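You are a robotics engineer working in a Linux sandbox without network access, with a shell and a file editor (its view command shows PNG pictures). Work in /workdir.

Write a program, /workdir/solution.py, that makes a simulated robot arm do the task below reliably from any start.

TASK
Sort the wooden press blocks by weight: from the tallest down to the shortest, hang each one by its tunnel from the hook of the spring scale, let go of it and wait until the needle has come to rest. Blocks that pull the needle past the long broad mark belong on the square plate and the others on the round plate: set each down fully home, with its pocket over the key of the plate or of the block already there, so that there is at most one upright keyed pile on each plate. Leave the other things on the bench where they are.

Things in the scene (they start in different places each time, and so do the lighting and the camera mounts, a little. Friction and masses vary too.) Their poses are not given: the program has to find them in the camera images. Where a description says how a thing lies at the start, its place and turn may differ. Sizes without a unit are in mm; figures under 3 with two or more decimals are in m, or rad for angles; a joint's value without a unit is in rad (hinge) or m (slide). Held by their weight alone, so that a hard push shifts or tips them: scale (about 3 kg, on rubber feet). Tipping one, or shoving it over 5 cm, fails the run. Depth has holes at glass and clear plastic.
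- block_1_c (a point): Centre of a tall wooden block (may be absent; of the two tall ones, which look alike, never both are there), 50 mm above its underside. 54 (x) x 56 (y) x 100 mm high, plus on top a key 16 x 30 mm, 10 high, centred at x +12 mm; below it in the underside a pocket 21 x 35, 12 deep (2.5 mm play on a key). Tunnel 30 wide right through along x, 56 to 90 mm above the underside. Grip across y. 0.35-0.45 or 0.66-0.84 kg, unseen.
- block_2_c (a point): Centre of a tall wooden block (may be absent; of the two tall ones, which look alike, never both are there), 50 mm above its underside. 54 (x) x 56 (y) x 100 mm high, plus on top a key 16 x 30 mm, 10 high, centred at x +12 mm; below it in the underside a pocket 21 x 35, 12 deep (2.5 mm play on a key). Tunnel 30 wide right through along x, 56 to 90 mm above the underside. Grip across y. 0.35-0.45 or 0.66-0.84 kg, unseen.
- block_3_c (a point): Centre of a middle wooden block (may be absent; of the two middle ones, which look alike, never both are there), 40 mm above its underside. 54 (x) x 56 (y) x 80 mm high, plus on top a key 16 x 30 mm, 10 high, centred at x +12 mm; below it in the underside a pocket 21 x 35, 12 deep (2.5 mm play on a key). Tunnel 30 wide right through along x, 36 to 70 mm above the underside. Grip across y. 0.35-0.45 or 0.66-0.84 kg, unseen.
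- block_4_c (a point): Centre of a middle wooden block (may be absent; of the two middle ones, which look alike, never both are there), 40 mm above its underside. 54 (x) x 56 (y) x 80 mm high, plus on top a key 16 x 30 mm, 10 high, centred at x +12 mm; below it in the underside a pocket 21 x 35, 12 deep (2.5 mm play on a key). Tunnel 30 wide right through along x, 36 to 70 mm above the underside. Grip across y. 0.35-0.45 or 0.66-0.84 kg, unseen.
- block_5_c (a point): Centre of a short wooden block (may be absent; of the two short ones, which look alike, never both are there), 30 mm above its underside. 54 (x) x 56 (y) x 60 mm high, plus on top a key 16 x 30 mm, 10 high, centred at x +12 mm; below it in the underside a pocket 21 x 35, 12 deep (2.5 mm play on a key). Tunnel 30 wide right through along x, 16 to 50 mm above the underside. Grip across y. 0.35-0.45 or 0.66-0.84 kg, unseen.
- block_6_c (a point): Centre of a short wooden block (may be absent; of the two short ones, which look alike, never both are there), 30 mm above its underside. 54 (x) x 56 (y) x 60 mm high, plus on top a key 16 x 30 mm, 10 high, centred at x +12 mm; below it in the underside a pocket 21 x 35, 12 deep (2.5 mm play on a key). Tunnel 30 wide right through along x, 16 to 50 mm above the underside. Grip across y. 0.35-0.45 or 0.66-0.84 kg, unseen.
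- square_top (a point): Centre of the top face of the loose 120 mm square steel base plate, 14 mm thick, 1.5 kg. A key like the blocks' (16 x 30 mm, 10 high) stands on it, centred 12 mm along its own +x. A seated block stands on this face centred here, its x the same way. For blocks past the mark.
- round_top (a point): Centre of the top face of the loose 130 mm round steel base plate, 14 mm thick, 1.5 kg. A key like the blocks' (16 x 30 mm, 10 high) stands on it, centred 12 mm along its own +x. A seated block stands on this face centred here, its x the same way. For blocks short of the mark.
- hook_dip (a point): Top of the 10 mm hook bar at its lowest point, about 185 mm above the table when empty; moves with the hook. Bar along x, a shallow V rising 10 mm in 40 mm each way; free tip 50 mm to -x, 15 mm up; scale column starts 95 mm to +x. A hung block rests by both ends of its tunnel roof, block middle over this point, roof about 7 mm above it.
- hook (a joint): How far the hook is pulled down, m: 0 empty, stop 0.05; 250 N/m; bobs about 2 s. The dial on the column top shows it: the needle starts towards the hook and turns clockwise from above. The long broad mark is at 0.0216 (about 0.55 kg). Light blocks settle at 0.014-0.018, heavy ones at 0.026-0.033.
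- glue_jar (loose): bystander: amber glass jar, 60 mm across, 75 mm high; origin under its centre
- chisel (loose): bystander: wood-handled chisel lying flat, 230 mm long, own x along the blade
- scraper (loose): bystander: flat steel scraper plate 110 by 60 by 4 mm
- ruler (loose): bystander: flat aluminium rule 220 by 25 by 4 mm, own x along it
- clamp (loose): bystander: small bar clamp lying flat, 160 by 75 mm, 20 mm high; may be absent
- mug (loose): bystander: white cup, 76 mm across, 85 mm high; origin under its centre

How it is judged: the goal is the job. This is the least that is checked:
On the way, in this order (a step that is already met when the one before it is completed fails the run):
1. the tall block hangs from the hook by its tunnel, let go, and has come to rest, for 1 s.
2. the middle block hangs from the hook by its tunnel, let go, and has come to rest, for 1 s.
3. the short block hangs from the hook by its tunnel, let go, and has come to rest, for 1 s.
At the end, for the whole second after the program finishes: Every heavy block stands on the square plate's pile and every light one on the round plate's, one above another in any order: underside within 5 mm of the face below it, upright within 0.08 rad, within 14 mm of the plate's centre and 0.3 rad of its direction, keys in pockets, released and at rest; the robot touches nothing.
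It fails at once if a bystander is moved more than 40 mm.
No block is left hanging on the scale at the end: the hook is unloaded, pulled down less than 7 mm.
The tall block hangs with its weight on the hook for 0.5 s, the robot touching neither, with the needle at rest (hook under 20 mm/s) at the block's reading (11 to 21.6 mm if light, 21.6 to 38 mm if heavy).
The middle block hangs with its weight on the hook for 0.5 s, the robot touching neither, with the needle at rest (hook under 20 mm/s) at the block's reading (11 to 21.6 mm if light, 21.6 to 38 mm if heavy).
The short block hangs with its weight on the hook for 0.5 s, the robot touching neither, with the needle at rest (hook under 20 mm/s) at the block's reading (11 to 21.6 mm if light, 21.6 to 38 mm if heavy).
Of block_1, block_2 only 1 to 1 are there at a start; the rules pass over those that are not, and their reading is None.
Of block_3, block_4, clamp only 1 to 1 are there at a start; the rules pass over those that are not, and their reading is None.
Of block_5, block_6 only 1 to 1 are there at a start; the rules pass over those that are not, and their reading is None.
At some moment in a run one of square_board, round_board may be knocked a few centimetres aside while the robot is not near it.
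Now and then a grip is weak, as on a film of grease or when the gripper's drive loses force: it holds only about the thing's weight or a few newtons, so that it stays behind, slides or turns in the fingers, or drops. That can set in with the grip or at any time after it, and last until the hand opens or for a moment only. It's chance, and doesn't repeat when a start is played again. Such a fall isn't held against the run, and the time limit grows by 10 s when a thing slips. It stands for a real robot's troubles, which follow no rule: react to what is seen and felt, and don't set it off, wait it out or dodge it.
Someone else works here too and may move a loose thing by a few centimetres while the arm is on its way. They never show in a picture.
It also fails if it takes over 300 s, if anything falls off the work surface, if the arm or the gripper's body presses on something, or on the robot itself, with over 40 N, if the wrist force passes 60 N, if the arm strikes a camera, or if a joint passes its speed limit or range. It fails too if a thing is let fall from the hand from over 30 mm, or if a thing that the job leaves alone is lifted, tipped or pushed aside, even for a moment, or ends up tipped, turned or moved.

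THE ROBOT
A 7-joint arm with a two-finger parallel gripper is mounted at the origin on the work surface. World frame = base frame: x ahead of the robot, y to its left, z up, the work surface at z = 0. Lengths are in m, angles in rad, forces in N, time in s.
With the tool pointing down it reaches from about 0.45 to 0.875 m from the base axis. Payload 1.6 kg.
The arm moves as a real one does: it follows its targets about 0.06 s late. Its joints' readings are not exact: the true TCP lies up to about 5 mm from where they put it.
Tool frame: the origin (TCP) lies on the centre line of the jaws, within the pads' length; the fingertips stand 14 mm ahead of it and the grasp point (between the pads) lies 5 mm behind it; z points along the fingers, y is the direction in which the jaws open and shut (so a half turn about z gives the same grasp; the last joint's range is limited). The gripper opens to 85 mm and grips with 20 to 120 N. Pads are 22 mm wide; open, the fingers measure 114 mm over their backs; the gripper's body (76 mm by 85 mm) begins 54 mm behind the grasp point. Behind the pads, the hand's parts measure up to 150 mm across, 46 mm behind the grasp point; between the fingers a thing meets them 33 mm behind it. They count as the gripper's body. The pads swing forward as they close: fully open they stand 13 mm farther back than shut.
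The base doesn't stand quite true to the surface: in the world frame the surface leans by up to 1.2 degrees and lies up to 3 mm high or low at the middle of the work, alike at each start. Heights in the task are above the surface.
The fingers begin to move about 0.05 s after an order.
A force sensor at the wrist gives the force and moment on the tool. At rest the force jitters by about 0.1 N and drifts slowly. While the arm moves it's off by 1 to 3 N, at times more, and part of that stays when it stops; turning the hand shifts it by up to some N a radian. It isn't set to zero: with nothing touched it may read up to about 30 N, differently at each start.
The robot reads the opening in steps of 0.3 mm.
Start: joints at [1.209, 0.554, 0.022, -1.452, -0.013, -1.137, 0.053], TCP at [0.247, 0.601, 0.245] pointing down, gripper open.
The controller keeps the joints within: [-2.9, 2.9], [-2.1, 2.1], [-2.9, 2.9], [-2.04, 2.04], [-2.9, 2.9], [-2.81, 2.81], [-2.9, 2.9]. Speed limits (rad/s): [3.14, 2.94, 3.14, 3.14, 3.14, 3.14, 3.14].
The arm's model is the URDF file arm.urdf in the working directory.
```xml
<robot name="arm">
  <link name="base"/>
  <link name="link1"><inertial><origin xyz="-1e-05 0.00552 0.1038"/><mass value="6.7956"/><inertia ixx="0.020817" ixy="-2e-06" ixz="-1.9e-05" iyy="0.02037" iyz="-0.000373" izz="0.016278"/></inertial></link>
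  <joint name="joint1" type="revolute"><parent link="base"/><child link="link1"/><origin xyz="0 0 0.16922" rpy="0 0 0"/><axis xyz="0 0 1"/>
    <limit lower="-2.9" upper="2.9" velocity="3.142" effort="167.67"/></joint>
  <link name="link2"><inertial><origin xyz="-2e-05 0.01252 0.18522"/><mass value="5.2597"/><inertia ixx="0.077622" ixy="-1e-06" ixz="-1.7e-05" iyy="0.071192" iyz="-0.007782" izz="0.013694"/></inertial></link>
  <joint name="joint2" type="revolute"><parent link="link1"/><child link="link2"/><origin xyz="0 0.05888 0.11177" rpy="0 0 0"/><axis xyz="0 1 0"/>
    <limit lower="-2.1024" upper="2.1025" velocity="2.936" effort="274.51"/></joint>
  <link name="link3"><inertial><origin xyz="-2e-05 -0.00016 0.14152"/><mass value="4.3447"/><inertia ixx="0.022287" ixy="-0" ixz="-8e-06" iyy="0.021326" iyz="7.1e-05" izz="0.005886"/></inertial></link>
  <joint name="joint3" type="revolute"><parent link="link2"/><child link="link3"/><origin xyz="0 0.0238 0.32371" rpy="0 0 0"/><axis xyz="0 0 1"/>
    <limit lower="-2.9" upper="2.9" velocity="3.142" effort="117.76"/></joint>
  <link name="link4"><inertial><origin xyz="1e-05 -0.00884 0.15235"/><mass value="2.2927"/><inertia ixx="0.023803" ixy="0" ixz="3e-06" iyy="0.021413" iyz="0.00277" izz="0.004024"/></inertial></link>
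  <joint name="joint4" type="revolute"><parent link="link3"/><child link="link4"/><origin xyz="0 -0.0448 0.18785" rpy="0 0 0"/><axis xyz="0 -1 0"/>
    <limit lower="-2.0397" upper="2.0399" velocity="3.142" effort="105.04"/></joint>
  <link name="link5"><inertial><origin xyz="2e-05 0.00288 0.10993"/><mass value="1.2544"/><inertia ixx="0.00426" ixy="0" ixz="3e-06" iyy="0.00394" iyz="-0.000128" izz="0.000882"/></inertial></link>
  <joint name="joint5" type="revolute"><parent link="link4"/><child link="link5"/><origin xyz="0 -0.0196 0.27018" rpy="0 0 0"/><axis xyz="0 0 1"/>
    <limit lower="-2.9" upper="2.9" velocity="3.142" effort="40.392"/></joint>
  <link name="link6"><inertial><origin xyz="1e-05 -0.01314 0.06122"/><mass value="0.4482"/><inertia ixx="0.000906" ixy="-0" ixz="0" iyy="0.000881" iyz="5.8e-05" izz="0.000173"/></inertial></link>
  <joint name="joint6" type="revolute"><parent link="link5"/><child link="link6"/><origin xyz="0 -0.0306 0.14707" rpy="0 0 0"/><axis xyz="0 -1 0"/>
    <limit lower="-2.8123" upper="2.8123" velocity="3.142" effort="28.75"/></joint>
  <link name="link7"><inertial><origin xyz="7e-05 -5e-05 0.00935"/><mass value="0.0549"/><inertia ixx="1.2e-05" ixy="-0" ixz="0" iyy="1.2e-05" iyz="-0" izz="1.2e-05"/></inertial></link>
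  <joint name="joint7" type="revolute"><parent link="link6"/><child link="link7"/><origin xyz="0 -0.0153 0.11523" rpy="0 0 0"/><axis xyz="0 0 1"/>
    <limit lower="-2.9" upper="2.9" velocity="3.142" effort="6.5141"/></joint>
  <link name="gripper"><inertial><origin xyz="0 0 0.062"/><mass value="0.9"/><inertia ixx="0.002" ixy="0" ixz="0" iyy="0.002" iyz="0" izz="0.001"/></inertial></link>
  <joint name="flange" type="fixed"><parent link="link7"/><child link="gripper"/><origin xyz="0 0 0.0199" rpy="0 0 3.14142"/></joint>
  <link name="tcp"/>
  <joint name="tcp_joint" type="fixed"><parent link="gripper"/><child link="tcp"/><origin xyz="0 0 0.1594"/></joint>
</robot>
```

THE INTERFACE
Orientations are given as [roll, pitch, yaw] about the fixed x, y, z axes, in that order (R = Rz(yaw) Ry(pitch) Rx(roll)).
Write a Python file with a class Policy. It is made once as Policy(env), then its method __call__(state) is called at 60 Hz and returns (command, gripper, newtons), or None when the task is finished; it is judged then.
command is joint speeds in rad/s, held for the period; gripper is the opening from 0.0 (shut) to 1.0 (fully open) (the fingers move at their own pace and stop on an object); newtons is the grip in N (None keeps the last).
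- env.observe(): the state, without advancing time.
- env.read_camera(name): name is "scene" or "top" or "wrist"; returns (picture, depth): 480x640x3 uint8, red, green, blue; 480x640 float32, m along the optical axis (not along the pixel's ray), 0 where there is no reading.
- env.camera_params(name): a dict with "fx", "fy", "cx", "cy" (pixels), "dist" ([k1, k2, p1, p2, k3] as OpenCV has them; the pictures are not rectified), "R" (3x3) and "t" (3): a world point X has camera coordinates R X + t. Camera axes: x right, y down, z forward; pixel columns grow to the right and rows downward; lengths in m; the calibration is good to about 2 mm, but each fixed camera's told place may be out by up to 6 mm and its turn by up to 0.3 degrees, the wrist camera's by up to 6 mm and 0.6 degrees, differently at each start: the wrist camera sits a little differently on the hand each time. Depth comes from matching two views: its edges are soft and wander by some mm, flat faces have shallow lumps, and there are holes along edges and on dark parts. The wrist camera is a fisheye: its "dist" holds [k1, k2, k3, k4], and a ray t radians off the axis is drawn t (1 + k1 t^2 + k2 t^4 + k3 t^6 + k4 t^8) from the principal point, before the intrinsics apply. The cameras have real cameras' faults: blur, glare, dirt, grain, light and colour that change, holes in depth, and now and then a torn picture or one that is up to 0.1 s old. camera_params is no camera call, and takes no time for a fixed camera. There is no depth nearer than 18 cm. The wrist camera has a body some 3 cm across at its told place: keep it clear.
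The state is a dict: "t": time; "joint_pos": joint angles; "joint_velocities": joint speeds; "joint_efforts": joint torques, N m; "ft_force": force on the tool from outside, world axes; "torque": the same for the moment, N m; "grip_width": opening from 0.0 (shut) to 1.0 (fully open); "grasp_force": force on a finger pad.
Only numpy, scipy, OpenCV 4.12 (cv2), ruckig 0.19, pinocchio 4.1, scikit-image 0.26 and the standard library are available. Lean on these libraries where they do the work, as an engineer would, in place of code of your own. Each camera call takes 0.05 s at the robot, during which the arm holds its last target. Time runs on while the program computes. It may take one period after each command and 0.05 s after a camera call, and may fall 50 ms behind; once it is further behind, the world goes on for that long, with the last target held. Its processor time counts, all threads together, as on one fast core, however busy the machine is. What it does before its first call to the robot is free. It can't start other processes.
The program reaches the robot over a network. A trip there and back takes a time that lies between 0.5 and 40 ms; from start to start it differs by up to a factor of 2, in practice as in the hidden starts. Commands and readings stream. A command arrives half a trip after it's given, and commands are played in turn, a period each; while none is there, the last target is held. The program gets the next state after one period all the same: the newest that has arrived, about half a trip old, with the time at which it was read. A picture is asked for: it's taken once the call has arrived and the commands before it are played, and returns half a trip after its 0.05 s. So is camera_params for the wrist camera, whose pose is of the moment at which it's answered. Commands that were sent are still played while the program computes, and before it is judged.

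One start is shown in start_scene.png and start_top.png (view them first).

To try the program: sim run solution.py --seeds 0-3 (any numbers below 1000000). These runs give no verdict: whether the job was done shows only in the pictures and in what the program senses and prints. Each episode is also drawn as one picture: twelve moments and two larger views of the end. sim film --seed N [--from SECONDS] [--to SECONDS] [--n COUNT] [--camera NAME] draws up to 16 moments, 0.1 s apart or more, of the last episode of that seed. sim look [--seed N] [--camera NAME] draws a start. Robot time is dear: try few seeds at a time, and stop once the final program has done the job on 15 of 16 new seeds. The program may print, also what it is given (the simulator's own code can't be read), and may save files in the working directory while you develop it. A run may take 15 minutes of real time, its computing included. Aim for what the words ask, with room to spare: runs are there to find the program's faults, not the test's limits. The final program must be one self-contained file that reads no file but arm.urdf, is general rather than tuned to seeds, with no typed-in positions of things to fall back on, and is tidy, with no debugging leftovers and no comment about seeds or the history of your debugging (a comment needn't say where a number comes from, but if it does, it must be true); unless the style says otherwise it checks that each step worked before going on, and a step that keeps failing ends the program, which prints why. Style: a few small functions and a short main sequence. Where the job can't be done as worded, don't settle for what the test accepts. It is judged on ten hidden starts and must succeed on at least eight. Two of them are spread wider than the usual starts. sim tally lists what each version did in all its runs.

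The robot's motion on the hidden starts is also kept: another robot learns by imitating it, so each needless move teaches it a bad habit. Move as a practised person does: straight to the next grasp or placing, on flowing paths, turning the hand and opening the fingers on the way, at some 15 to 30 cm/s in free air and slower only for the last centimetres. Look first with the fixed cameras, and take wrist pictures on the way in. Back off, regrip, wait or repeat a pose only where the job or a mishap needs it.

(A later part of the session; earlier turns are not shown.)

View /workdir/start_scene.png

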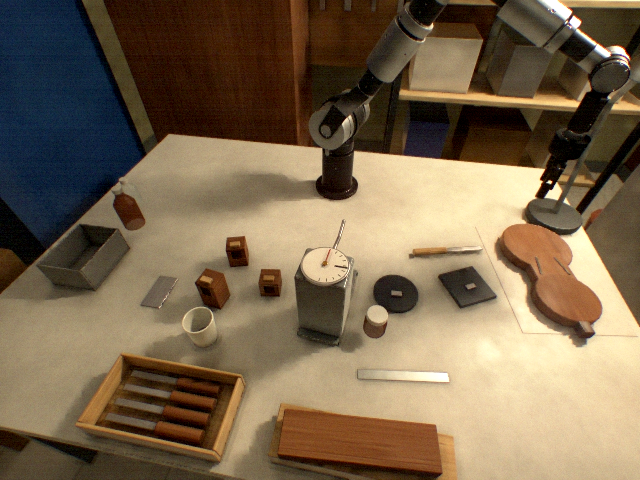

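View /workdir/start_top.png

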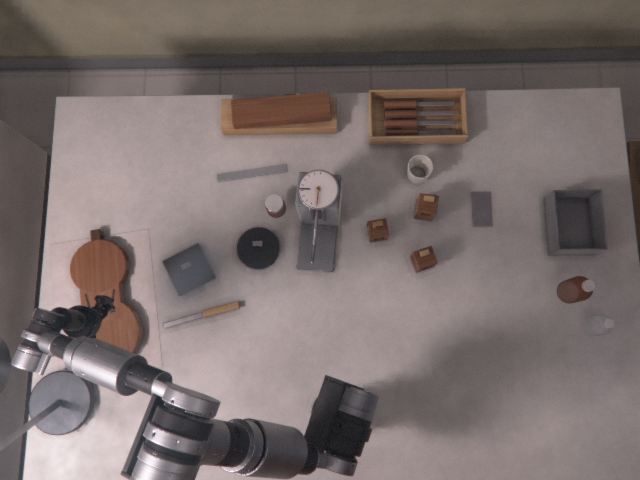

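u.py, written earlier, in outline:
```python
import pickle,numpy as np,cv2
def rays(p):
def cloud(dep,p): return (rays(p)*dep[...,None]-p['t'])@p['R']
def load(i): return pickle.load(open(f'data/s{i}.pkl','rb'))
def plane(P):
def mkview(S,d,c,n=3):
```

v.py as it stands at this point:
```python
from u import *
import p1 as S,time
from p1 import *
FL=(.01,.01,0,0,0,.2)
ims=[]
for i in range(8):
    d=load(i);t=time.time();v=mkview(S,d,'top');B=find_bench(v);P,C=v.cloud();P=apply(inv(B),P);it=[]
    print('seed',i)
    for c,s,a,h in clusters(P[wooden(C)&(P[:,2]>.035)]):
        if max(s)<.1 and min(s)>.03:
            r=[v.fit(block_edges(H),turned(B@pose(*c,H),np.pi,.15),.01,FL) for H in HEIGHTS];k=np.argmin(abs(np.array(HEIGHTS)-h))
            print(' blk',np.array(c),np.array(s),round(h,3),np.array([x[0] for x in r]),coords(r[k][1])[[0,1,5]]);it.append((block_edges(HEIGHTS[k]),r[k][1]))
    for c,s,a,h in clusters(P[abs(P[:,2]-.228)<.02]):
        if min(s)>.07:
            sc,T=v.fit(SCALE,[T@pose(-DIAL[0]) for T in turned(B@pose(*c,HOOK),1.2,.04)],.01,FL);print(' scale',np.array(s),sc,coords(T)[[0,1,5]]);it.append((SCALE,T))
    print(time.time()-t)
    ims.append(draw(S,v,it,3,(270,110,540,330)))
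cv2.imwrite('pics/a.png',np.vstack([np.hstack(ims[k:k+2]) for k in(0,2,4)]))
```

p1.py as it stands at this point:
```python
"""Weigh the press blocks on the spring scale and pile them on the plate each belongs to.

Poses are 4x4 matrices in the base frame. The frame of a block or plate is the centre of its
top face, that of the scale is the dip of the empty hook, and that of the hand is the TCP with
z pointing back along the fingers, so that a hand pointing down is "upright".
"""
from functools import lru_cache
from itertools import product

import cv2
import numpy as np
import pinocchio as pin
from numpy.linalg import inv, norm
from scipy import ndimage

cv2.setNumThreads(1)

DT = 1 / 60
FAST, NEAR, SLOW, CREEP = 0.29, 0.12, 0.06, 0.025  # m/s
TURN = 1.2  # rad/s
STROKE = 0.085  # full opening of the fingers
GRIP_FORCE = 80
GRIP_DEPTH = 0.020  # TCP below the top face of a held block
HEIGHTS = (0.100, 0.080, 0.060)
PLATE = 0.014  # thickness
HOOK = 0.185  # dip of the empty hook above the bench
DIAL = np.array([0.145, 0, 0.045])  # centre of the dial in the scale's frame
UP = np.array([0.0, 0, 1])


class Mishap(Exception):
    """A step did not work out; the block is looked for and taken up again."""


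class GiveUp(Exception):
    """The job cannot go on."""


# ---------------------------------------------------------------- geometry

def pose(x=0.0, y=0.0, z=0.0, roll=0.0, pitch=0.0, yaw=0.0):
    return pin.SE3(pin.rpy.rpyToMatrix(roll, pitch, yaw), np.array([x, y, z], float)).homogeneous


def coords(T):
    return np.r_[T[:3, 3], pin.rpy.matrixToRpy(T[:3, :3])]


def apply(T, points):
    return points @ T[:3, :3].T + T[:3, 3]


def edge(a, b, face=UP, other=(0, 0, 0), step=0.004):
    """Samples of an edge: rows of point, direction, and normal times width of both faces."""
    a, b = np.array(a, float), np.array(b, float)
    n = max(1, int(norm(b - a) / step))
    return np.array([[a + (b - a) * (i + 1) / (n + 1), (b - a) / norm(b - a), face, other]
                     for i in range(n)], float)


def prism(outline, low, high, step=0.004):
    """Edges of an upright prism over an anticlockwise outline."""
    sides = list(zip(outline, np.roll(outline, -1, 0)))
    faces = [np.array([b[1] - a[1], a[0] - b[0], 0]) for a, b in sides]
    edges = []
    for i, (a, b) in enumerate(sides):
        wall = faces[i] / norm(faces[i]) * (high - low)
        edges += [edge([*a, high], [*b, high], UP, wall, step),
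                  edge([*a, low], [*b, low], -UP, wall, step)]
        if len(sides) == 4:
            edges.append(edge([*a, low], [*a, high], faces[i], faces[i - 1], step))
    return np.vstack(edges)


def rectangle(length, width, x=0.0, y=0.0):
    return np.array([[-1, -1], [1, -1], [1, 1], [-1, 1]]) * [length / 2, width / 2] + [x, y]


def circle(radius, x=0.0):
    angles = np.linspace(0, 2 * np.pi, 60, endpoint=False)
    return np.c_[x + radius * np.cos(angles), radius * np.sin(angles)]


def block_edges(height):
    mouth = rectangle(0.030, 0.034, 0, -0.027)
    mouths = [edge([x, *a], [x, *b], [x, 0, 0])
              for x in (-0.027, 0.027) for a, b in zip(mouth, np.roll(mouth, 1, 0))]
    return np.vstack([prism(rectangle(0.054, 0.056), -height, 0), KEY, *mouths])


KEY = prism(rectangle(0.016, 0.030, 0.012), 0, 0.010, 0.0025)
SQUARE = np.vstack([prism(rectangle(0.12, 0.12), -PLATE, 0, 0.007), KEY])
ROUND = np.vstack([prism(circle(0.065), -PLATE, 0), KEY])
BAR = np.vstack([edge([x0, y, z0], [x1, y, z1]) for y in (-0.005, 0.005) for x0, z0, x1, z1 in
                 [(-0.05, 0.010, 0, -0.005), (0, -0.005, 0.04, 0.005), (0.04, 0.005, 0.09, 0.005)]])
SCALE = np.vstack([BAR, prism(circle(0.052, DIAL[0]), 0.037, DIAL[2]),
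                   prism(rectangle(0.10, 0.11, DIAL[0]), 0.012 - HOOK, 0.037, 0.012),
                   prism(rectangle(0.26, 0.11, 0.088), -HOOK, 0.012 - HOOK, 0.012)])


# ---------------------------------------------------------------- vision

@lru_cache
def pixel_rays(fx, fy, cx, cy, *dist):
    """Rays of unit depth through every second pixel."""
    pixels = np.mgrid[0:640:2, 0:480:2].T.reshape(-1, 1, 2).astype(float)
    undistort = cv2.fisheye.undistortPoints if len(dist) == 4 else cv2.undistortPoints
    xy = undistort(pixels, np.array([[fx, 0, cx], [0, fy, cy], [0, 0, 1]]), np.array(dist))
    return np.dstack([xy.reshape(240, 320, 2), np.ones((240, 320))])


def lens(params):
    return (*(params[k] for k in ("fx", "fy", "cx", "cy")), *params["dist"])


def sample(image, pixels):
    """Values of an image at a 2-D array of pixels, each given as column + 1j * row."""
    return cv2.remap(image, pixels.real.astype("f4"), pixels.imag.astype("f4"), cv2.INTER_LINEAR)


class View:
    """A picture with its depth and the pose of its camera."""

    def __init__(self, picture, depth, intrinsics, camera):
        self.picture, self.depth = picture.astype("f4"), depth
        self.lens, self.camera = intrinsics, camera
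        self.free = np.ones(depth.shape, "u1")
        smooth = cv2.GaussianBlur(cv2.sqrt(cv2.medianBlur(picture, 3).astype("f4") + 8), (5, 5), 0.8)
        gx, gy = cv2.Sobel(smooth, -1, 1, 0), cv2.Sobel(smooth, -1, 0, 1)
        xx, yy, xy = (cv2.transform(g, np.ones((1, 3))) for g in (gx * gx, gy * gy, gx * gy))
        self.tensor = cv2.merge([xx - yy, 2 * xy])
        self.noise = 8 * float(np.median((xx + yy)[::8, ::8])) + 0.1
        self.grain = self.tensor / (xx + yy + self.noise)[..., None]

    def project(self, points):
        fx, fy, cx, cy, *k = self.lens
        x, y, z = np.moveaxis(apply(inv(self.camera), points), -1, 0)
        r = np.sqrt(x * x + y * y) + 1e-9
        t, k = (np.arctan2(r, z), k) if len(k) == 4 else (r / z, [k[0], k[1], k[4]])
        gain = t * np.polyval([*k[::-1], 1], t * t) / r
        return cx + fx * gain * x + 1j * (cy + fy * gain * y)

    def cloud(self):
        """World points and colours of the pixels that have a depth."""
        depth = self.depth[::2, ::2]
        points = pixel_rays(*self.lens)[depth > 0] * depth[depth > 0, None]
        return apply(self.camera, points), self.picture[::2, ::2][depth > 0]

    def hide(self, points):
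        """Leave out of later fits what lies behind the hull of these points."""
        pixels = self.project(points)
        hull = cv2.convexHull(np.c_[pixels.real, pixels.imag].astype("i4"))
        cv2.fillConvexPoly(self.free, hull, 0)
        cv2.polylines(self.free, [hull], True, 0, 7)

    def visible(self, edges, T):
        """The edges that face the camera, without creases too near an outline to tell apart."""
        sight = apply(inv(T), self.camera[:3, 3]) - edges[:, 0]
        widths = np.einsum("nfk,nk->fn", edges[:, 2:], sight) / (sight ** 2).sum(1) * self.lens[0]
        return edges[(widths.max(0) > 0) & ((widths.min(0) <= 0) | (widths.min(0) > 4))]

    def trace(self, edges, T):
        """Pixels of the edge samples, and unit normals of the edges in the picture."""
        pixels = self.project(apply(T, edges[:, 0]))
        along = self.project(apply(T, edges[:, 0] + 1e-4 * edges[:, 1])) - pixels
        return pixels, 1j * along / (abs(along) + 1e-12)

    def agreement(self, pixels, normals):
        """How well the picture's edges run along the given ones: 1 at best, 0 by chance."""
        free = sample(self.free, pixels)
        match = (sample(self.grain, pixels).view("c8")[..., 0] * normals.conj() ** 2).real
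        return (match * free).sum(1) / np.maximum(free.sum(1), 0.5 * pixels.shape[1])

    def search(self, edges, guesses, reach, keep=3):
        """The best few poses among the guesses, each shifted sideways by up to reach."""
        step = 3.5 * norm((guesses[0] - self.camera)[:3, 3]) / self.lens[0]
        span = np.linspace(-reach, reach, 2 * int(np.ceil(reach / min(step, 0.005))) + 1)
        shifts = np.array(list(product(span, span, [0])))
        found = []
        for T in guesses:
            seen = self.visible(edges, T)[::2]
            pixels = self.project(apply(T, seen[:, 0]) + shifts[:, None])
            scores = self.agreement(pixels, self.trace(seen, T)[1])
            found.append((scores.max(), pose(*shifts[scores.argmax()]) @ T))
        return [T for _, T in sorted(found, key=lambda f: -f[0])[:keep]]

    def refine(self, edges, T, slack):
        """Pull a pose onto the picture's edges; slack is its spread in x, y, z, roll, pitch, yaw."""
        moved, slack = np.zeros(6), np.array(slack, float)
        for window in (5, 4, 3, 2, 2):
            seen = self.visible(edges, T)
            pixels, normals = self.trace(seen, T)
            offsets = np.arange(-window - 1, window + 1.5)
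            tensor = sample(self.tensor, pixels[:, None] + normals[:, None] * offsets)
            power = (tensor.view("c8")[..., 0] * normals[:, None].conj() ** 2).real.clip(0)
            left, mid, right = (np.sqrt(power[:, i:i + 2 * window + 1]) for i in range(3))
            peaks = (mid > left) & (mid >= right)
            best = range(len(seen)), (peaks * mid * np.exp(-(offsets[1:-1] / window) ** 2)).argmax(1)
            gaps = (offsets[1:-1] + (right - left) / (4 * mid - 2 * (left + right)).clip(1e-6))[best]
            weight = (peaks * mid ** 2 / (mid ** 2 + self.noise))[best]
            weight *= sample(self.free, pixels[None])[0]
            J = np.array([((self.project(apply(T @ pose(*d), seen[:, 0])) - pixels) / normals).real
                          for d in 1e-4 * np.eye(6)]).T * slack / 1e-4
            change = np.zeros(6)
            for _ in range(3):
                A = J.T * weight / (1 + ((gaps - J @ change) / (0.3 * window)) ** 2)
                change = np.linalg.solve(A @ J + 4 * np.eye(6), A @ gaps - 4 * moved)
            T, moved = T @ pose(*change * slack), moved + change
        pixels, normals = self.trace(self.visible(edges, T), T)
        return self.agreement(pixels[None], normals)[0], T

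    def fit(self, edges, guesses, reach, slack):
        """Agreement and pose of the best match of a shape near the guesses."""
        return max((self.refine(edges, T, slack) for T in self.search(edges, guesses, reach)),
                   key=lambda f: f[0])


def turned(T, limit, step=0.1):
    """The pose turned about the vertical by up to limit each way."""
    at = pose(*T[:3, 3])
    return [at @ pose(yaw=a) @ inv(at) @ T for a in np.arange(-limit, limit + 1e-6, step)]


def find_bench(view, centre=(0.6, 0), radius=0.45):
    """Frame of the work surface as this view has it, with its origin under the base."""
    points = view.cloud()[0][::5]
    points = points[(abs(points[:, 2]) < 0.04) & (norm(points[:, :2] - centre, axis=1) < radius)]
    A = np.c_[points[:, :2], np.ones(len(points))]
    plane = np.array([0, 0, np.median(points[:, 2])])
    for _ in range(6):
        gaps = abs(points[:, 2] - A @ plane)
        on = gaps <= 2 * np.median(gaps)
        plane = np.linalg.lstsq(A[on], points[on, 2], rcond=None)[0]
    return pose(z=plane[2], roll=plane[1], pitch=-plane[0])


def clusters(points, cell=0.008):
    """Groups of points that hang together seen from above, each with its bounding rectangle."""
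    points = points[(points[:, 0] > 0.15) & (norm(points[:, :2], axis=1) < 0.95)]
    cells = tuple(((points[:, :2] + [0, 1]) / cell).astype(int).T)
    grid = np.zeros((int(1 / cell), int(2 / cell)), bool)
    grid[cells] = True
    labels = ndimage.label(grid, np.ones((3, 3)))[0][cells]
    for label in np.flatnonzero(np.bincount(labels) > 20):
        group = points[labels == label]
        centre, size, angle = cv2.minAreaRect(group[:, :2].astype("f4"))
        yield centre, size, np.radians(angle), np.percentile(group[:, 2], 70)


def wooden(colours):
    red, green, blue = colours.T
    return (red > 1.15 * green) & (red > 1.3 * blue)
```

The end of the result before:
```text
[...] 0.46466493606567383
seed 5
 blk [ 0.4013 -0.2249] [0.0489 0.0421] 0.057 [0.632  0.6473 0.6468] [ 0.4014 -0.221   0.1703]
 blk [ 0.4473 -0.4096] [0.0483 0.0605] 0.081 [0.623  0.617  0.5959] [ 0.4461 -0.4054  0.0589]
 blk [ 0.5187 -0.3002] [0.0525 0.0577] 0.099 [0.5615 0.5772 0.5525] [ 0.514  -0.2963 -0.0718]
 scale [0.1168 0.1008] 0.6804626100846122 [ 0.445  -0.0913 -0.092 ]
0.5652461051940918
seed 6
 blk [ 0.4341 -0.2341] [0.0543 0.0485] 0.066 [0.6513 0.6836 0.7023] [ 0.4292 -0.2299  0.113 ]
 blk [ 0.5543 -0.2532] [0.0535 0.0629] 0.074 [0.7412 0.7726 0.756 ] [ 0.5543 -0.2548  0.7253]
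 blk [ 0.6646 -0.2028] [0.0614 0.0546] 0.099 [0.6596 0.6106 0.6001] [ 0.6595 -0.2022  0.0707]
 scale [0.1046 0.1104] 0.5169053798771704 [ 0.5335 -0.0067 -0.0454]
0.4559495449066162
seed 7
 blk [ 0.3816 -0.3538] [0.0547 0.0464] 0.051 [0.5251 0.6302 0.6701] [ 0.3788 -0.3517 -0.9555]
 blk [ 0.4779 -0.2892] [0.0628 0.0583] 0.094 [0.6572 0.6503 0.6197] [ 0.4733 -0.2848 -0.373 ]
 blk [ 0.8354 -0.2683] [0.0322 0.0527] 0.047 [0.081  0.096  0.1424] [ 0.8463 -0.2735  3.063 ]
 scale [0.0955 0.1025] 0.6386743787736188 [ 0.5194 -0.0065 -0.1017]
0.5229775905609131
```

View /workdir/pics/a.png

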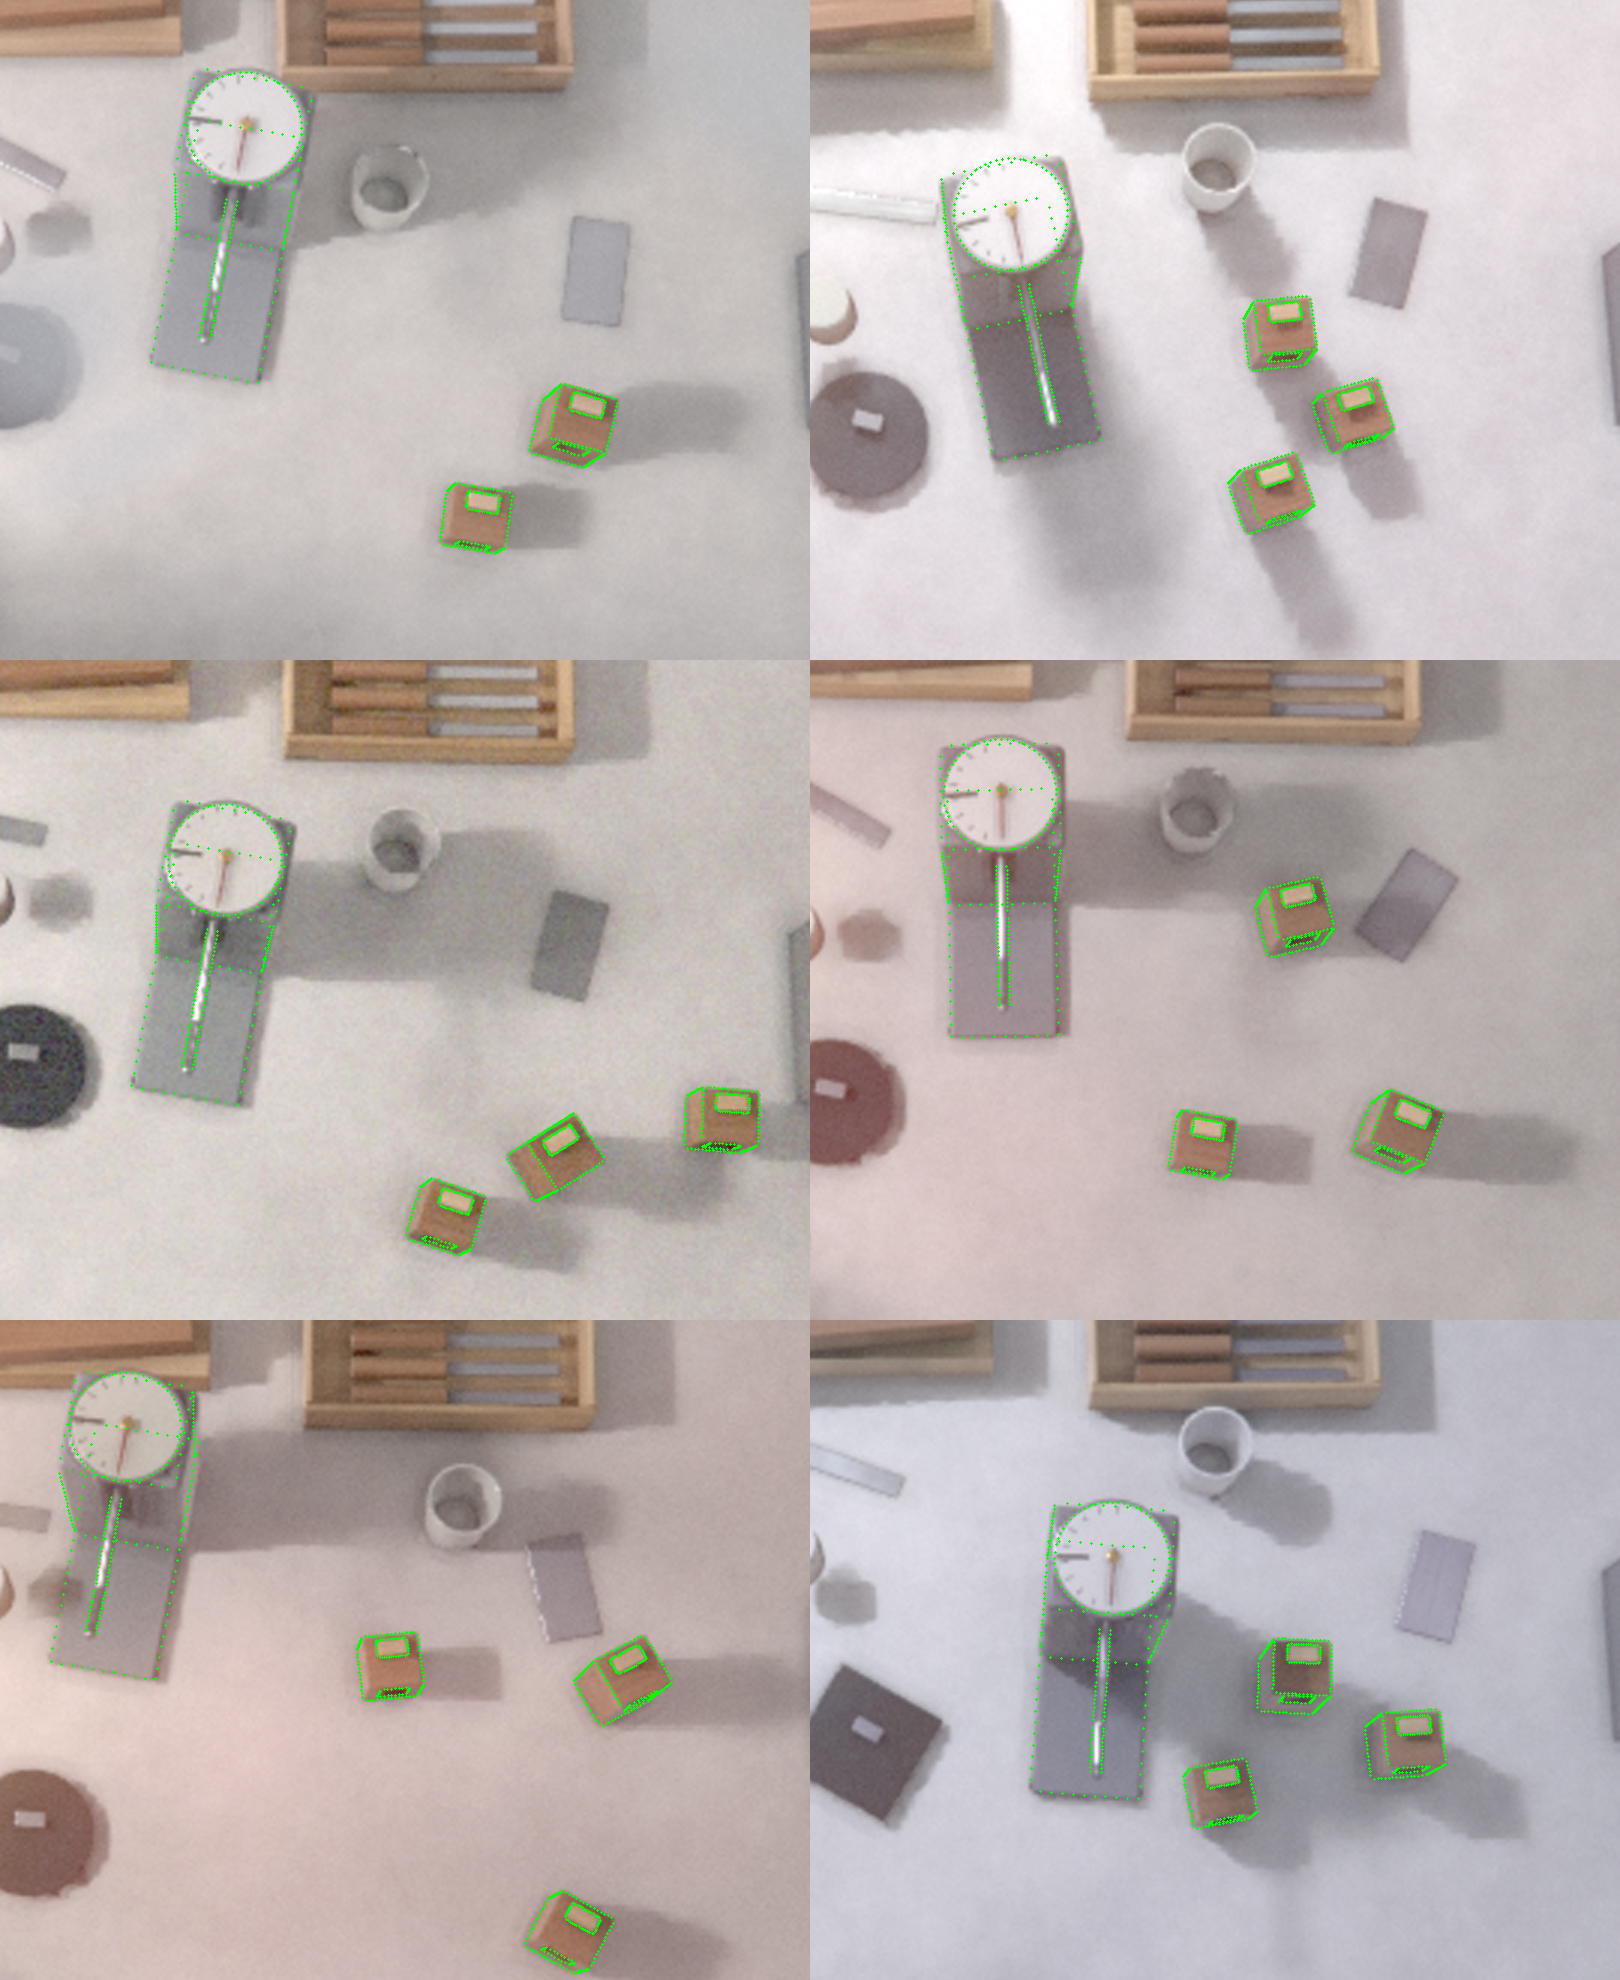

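```bash
cd /workdir; cat > p2.py <<'E'


def find_blocks(view, bench):
    """Heights and poses of the blocks standing on the bench, tallest first."""
    points, colours = view.cloud()
    points = apply(inv(bench), points)
    found = []
    for centre, size, angle, height in clusters(points[wooden(colours) & (points[:, 2] > 0.035)]):
        if 0.03 < min(size) and max(size) < 0.1 and height < 0.13:
            guesses = turned(bench @ pose(*centre, height), np.pi, 0.2)
            found.append((*view.fit(block_edges(height), guesses, 0.01, FLAT), height))
    found = sorted((f for f in found if f[0] > 0.33), key=lambda f: -f[2])
    heights = {3: HEIGHTS, 2: HEIGHTS[::2]}.get(len(found), ())
    if heights and all(abs(h - f[2]) < 0.015 for h, f in zip(heights, found)):
        return [(h, T @ pose(z=h - seen)) for h, (_, T, seen) in zip(heights, found)]


def find_scale(view, bench):
    points = apply(inv(bench), view.cloud()[0])
    fits = [view.fit(SCALE, [T @ pose(-DIAL[0]) for T in turned(bench @ pose(*centre, HOOK), 1.2, 0.04)],
                     0.01, FLAT)
            for centre, size, _, _ in clusters(points[abs(points[:, 2] - HOOK - DIAL[2]) < 0.02])
            if min(size) > 0.07]
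    return max(fits, key=lambda f: f[0])


def find_plates(view, bench):
    """Poses of the round and the square plate: outlines are tried wherever the bench is raised."""
    x, y, z = apply(inv(bench), view.cloud()[0]).T
    raised = (z > 0.007) & (z < 0.03) & (np.hypot(x, y) < 0.95)
    grid = np.histogram2d(x[raised], y[raised], (100, 200), [[0, 1], [-1, 1]])[0]
    grid = ndimage.gaussian_filter(grid, 3)
    peaks = sorted(np.argwhere(grid == ndimage.maximum_filter(grid, 7)), key=lambda p: -grid[tuple(p)])
    spots = [bench @ pose(*(p + 0.5) / 100 - [0, 1], PLATE) for p in peaks[:10]]
    plates = []
    for edges, turn, step in ((ROUND, 0, 0.15), (SQUARE, np.pi / 4, np.pi / 2)):
        fits=[view.fit(edges[:-len(KEY)], turned(spot, turn, 0.12), 0.035, FLAT) for spot in spots]
        _, T = max(fits, key=lambda f: f[0])
        plates.append(view.fit(KEY, turned(T, np.pi, step), 0, (0.0005, 0.0005, 0, 0, 0, 0.1)))
        print(np.sort([f[0] for f in fits])[-3:],np.argmax([f[0] for f in fits]),plates[-1][0],coords(plates[-1][1]))
    return plates
E
cat >> p1.py <<'E'
FLAT=(.01,.01,0,0,0,.2)
PADS = np.vstack([prism(rectangle(0.022, 0.0075, 0, y), 0.0, 0.035, 0.0015) for y in (-0.04625, 0.04625)])
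PADS = PADS[PADS[:,0,2]<.025]
E
cat p1.py p2.py > lib.py
cat > v.py <<'E'
from u import *
import lib as S,time
from lib import *
ims=[];im2=[]
m=pin.buildModelFromUrdf('arm.urdf');dd=m.createData();F=m.getFrameId('tcp')
for i in range(8):
    d=load(i);t=time.time();v=mkview(S,d,'top');B=find_bench(v)
    r=find_plates(v,B)
    ims.append(draw(S,v,[(ROUND,r[0][1]),(SQUARE,r[1][1])],3,(160,190,320,320)))
    pin.framesForwardKinematics(m,dd,d['state']['joint_pos']);H=dd.oMf[F].homogeneous@pose(roll=np.pi)
    v=mkview(S,d,'wrist');sc,T=v.fit(PADS,[H@pose(z=z) for z in(-.004,0,.004)],.007,(.01,.01,.01,0,0,0));print('   pads',sc,coords(inv(H)@T)*1000,time.time()-t)
    im2.append(draw(S,v,[(PADS,T)],4,(230,275,470,355)))
cv2.imwrite('pics/a.png',np.vstack([np.hstack(ims[k:k+4]) for k in(0,4)]+[np.hstack(im2[k:k+2]) for k in(0,2,4,6)]))
E
python3 v.py
```

View /workdir/pics/a.png

```text
[0.4195 0.5588 0.8399] 0 0.5532330630353669 [ 0.5309  0.1829  0.0219  0.003  -0.0213 -0.2966]
[0.537  0.608  0.8479] 1 0.7791618420080355 [ 0.5526  0.3874  0.0231 -0.0001 -0.0215 -0.043 ]
   pads 0.6966106126910477 [-2.5407 -1.8667  4.8572 -0.      0.      0.    ] 0.7056150436401367
[0.4892 0.5442 0.9529] 2 0.6687996469351268 [ 0.4532  0.1475  0.026   0.0028 -0.0186 -0.2818]
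[0.5647 0.5819 0.8661] 0 0.6764515880492256 [ 0.3639  0.4301  0.0248  0.0047 -0.0182  0.2018]
   pads 0.5895330998953145 [-1.9421  4.2079  0.0945  0.      0.      0.    ] 0.5539579391479492
[0.4322 0.592  0.9705] 2 0.7400992986211232 [ 0.4885  0.1625  0.0235  0.0017 -0.0249 -0.0952]
[0.5794 0.6433 0.9281] 0 0.6942320756206569 [ 0.3843  0.3135  0.0216  0.0047 -0.0245 -0.3775]
   pads 0.6906722831510039 [-4.7625 -0.4052 -0.9118  0.      0.      0.    ] 0.4102039337158203
[0.4341 0.5651 0.9575] 1 0.7804233757948804 [ 0.4262  0.1907  0.016  -0.0056 -0.0201 -0.1321]
[0.5727 0.6584 0.9312] 0 0.6567003009268043 [ 0.4086  0.3723  0.014  -0.0035 -0.0206 -0.0359]
   pads 0.6100246603625422 [0.4977 0.0698 3.0952 0.     0.     0.    ] 0.480135440826416
[0.3816 0.5608 0.9458] 0 0.7589235841708387 [ 0.3796  0.1786  0.0106  0.0011 -0.0205  0.0132]
[0.4857 0.5677 0.8988] 1 0.6441605553132065 [ 0.4518  0.379   0.012   0.004  -0.0201 -0.4441]
   pads 0.630424064859406 [ 1.5347 -0.2715 -0.707   0.      0.      0.    ] 0.38344764709472656
[0.4226 0.6259 0.9692] 1 0.6860024269658779 [ 0.505   0.3173  0.0209  0.0015 -0.0212 -0.3018]
[0.5744 0.6354 0.9525] 0 0.7728453541442538 [ 0.4625  0.1353  0.0199  0.0033 -0.021  -0.5196]
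   pads 0.7778408252373097 [ 3.7876 -1.4475 -0.8865  0.      0.      0.    ] 0.39197254180908203
[0.428  0.58   0.9773] 1 0.7869425716938211 [ 0.5533  0.2601  0.021  -0.0043 -0.0203  0.1824]
[0.6509 0.6526 0.9542] 0 0.77598390029066 [ 0.3723  0.2273  0.0168 -0.0028 -0.0205  0.006 ]
   pads 0.5847323145745644 [ 0.3932 -1.5191  3.7752  0.      0.      0.    ] 0.4271116256713867
[0.4464 0.5863 0.976 ] 3 0.7525954618395293 [ 0.4179  0.1459  0.0186  0.0001 -0.0249 -0.1161]
[0.5828 0.6583 0.9297] 0 0.5738064633924518 [ 0.463   0.3805  0.0194 -0.0025 -0.0247  0.5463]
   pads 0.642321468688468 [0.2821 1.976  1.6951 0.     0.     0.    ] 0.542647123336792
```

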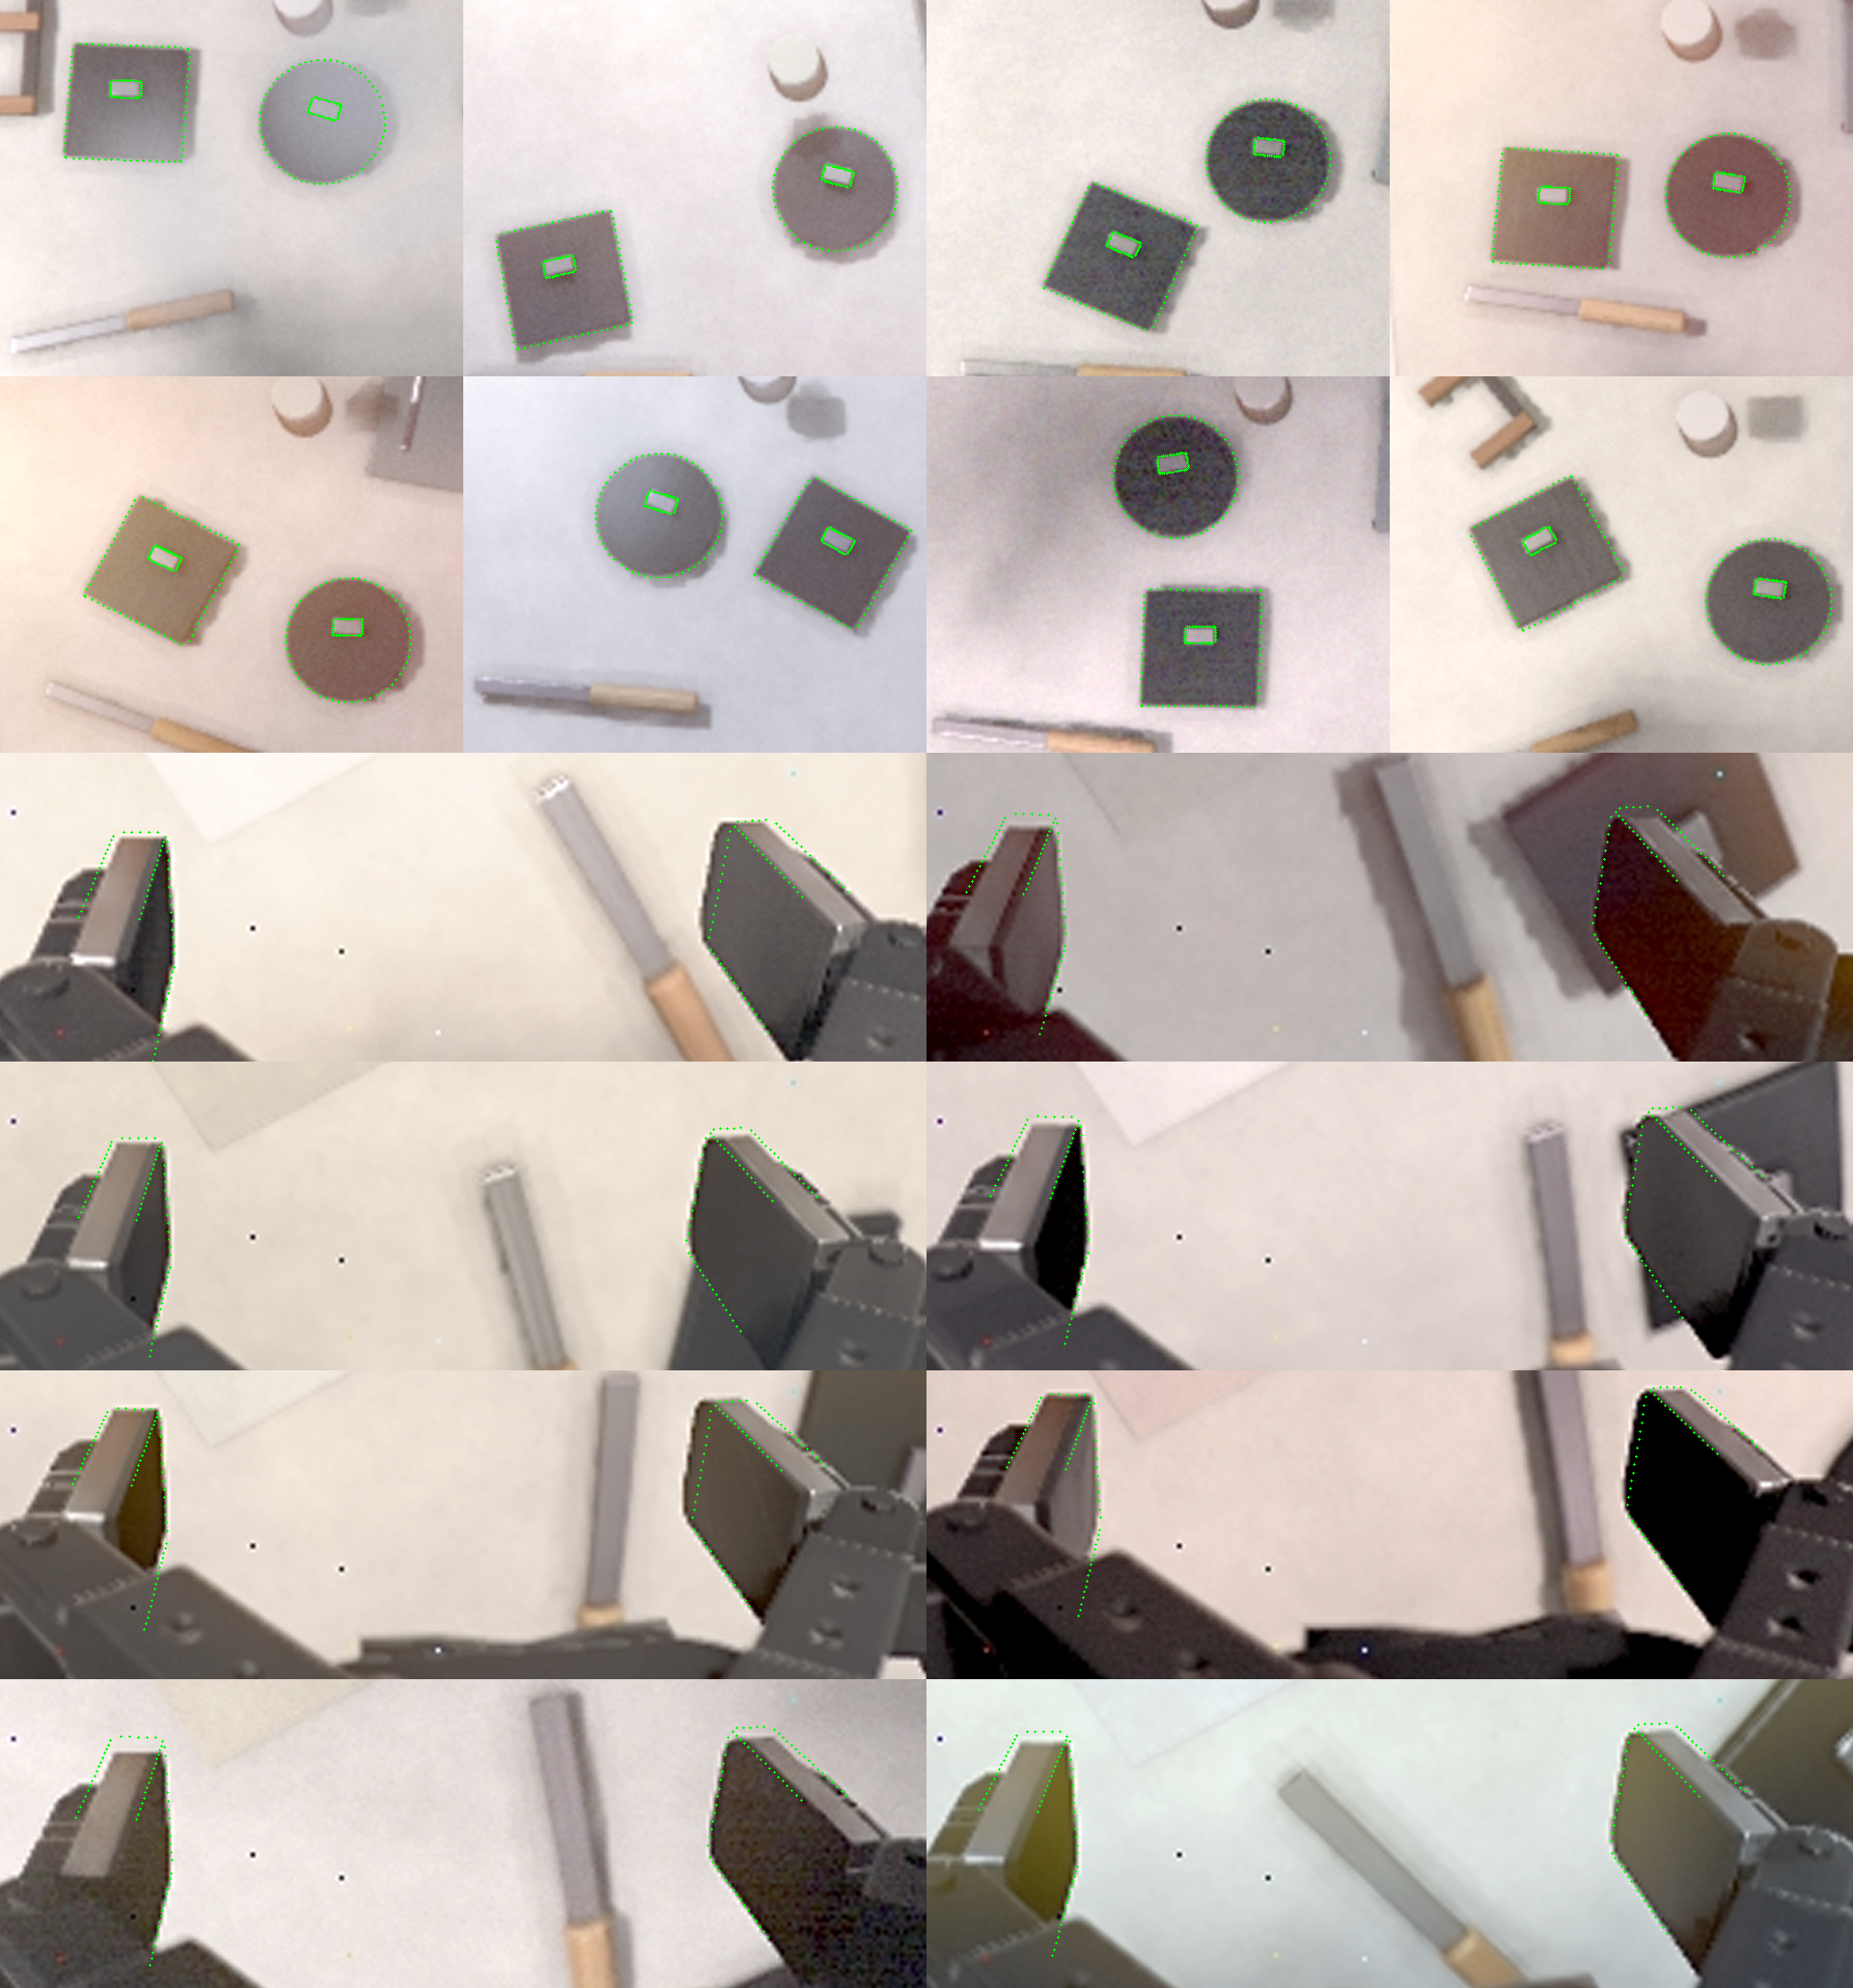

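```bash
cd /workdir; sed -i 's/step = 3.5 \* norm/step = 3 * norm/' p1.py; cat p1.py p2.py > lib.py
cat > v.py <<'E'
from u import *
import lib as S,time
from lib import *
m=pin.buildModelFromUrdf('arm.urdf');dd=m.createData();F=m.getFrameId('tcp')
V=[mkview(S,load(i),'wrist') for i in range(8)]
pin.framesForwardKinematics(m,dd,load(0)['state']['joint_pos']);H=dd.oMf[F].homogeneous@pose(roll=np.pi)
def pads(w,wt,t):
    E=[]
    for s in(-1,1):
        a,b=s*.0425,s*(.0425+t)
        E+=[edge([-.009,a,0],[.009,a,0],step=.001),edge([wt,a,0],[wt,b,0],step=.0005),edge([w,b,.001],[w,b,.015],step=.002),edge([-w,a,.001],[-w,a,.012],step=.002)]
    return np.vstack(E)
R=[]
for w,wt,t in product((.0105,.011),(.0095,.01,.0105),(.006,.0065,.007)):
    r=[v.fit(pads(w,wt,t),[H@pose(z=z) for z in np.arange(-.006,.0101,.002)],.007,(.01,.01,.01,0,0,0)) for v in V]
    R.append((np.mean([x[0] for x in r]),w,wt,t,np.array([np.r_[x[0],coords(inv(H)@x[1])[:3]*1000] for x in r])))
R.sort(key=lambda r:-r[0])
for r in R[:3]: print(r[:4]);print(r[4].T,r[4].mean(0))
E
python3 v.py
```

```text
(np.float64(0.9043781782070284), 0.011, 0.01, 0.0065)
[[ 0.9321  0.81    0.9134  0.8348  0.9405  0.9262  0.9354  0.9426]
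 [-3.499  -2.7553 -4.8818 -0.0184  0.9544  3.7969 -0.6408 -0.4138]
 [-1.4381  4.5173 -0.398   0.2489  0.3922 -1.0016 -1.3565  2.1205]
 [ 0.9295  0.3272 -1.1461  2.3694 -5.0473 -2.7502  3.8146  1.1092]] [ 0.9044 -0.9322  0.3856 -0.0492]
(np.float64(0.902092149056565), 0.0105, 0.0095, 0.0065)
[[ 0.9259  0.8046  0.9149  0.8331  0.9358  0.9324  0.9311  0.939 ]
 [-3.08   -2.3126 -4.4693  0.3415  1.3817  4.2038 -0.2004  0.0277]
 [-1.4607  4.4919 -0.4045  0.2568  0.3683 -1.0001 -1.3799  2.0952]
 [ 0.848   0.275  -1.1863  2.1351 -5.1441 -2.8079  3.7469  1.0281]] [ 0.9021 -0.5134  0.3709 -0.1381]
(np.float64(0.9007439636293182), 0.0105, 0.01, 0.0065)
[[ 0.9294  0.8075  0.9173  0.8137  0.9394  0.9396  0.9235  0.9356]
 [-3.4728 -2.6878 -4.7558 -0.0434  0.9901  3.9135 -0.6352 -0.4083]
 [-1.4292  4.5039 -0.3898  0.2852  0.406  -0.9952 -1.35    2.1177]
 [ 0.9474  0.3846 -1.0502  2.3196 -5.0106 -2.6488  3.8234  1.1135]] [ 0.9007 -0.8875  0.3936 -0.0151]
```

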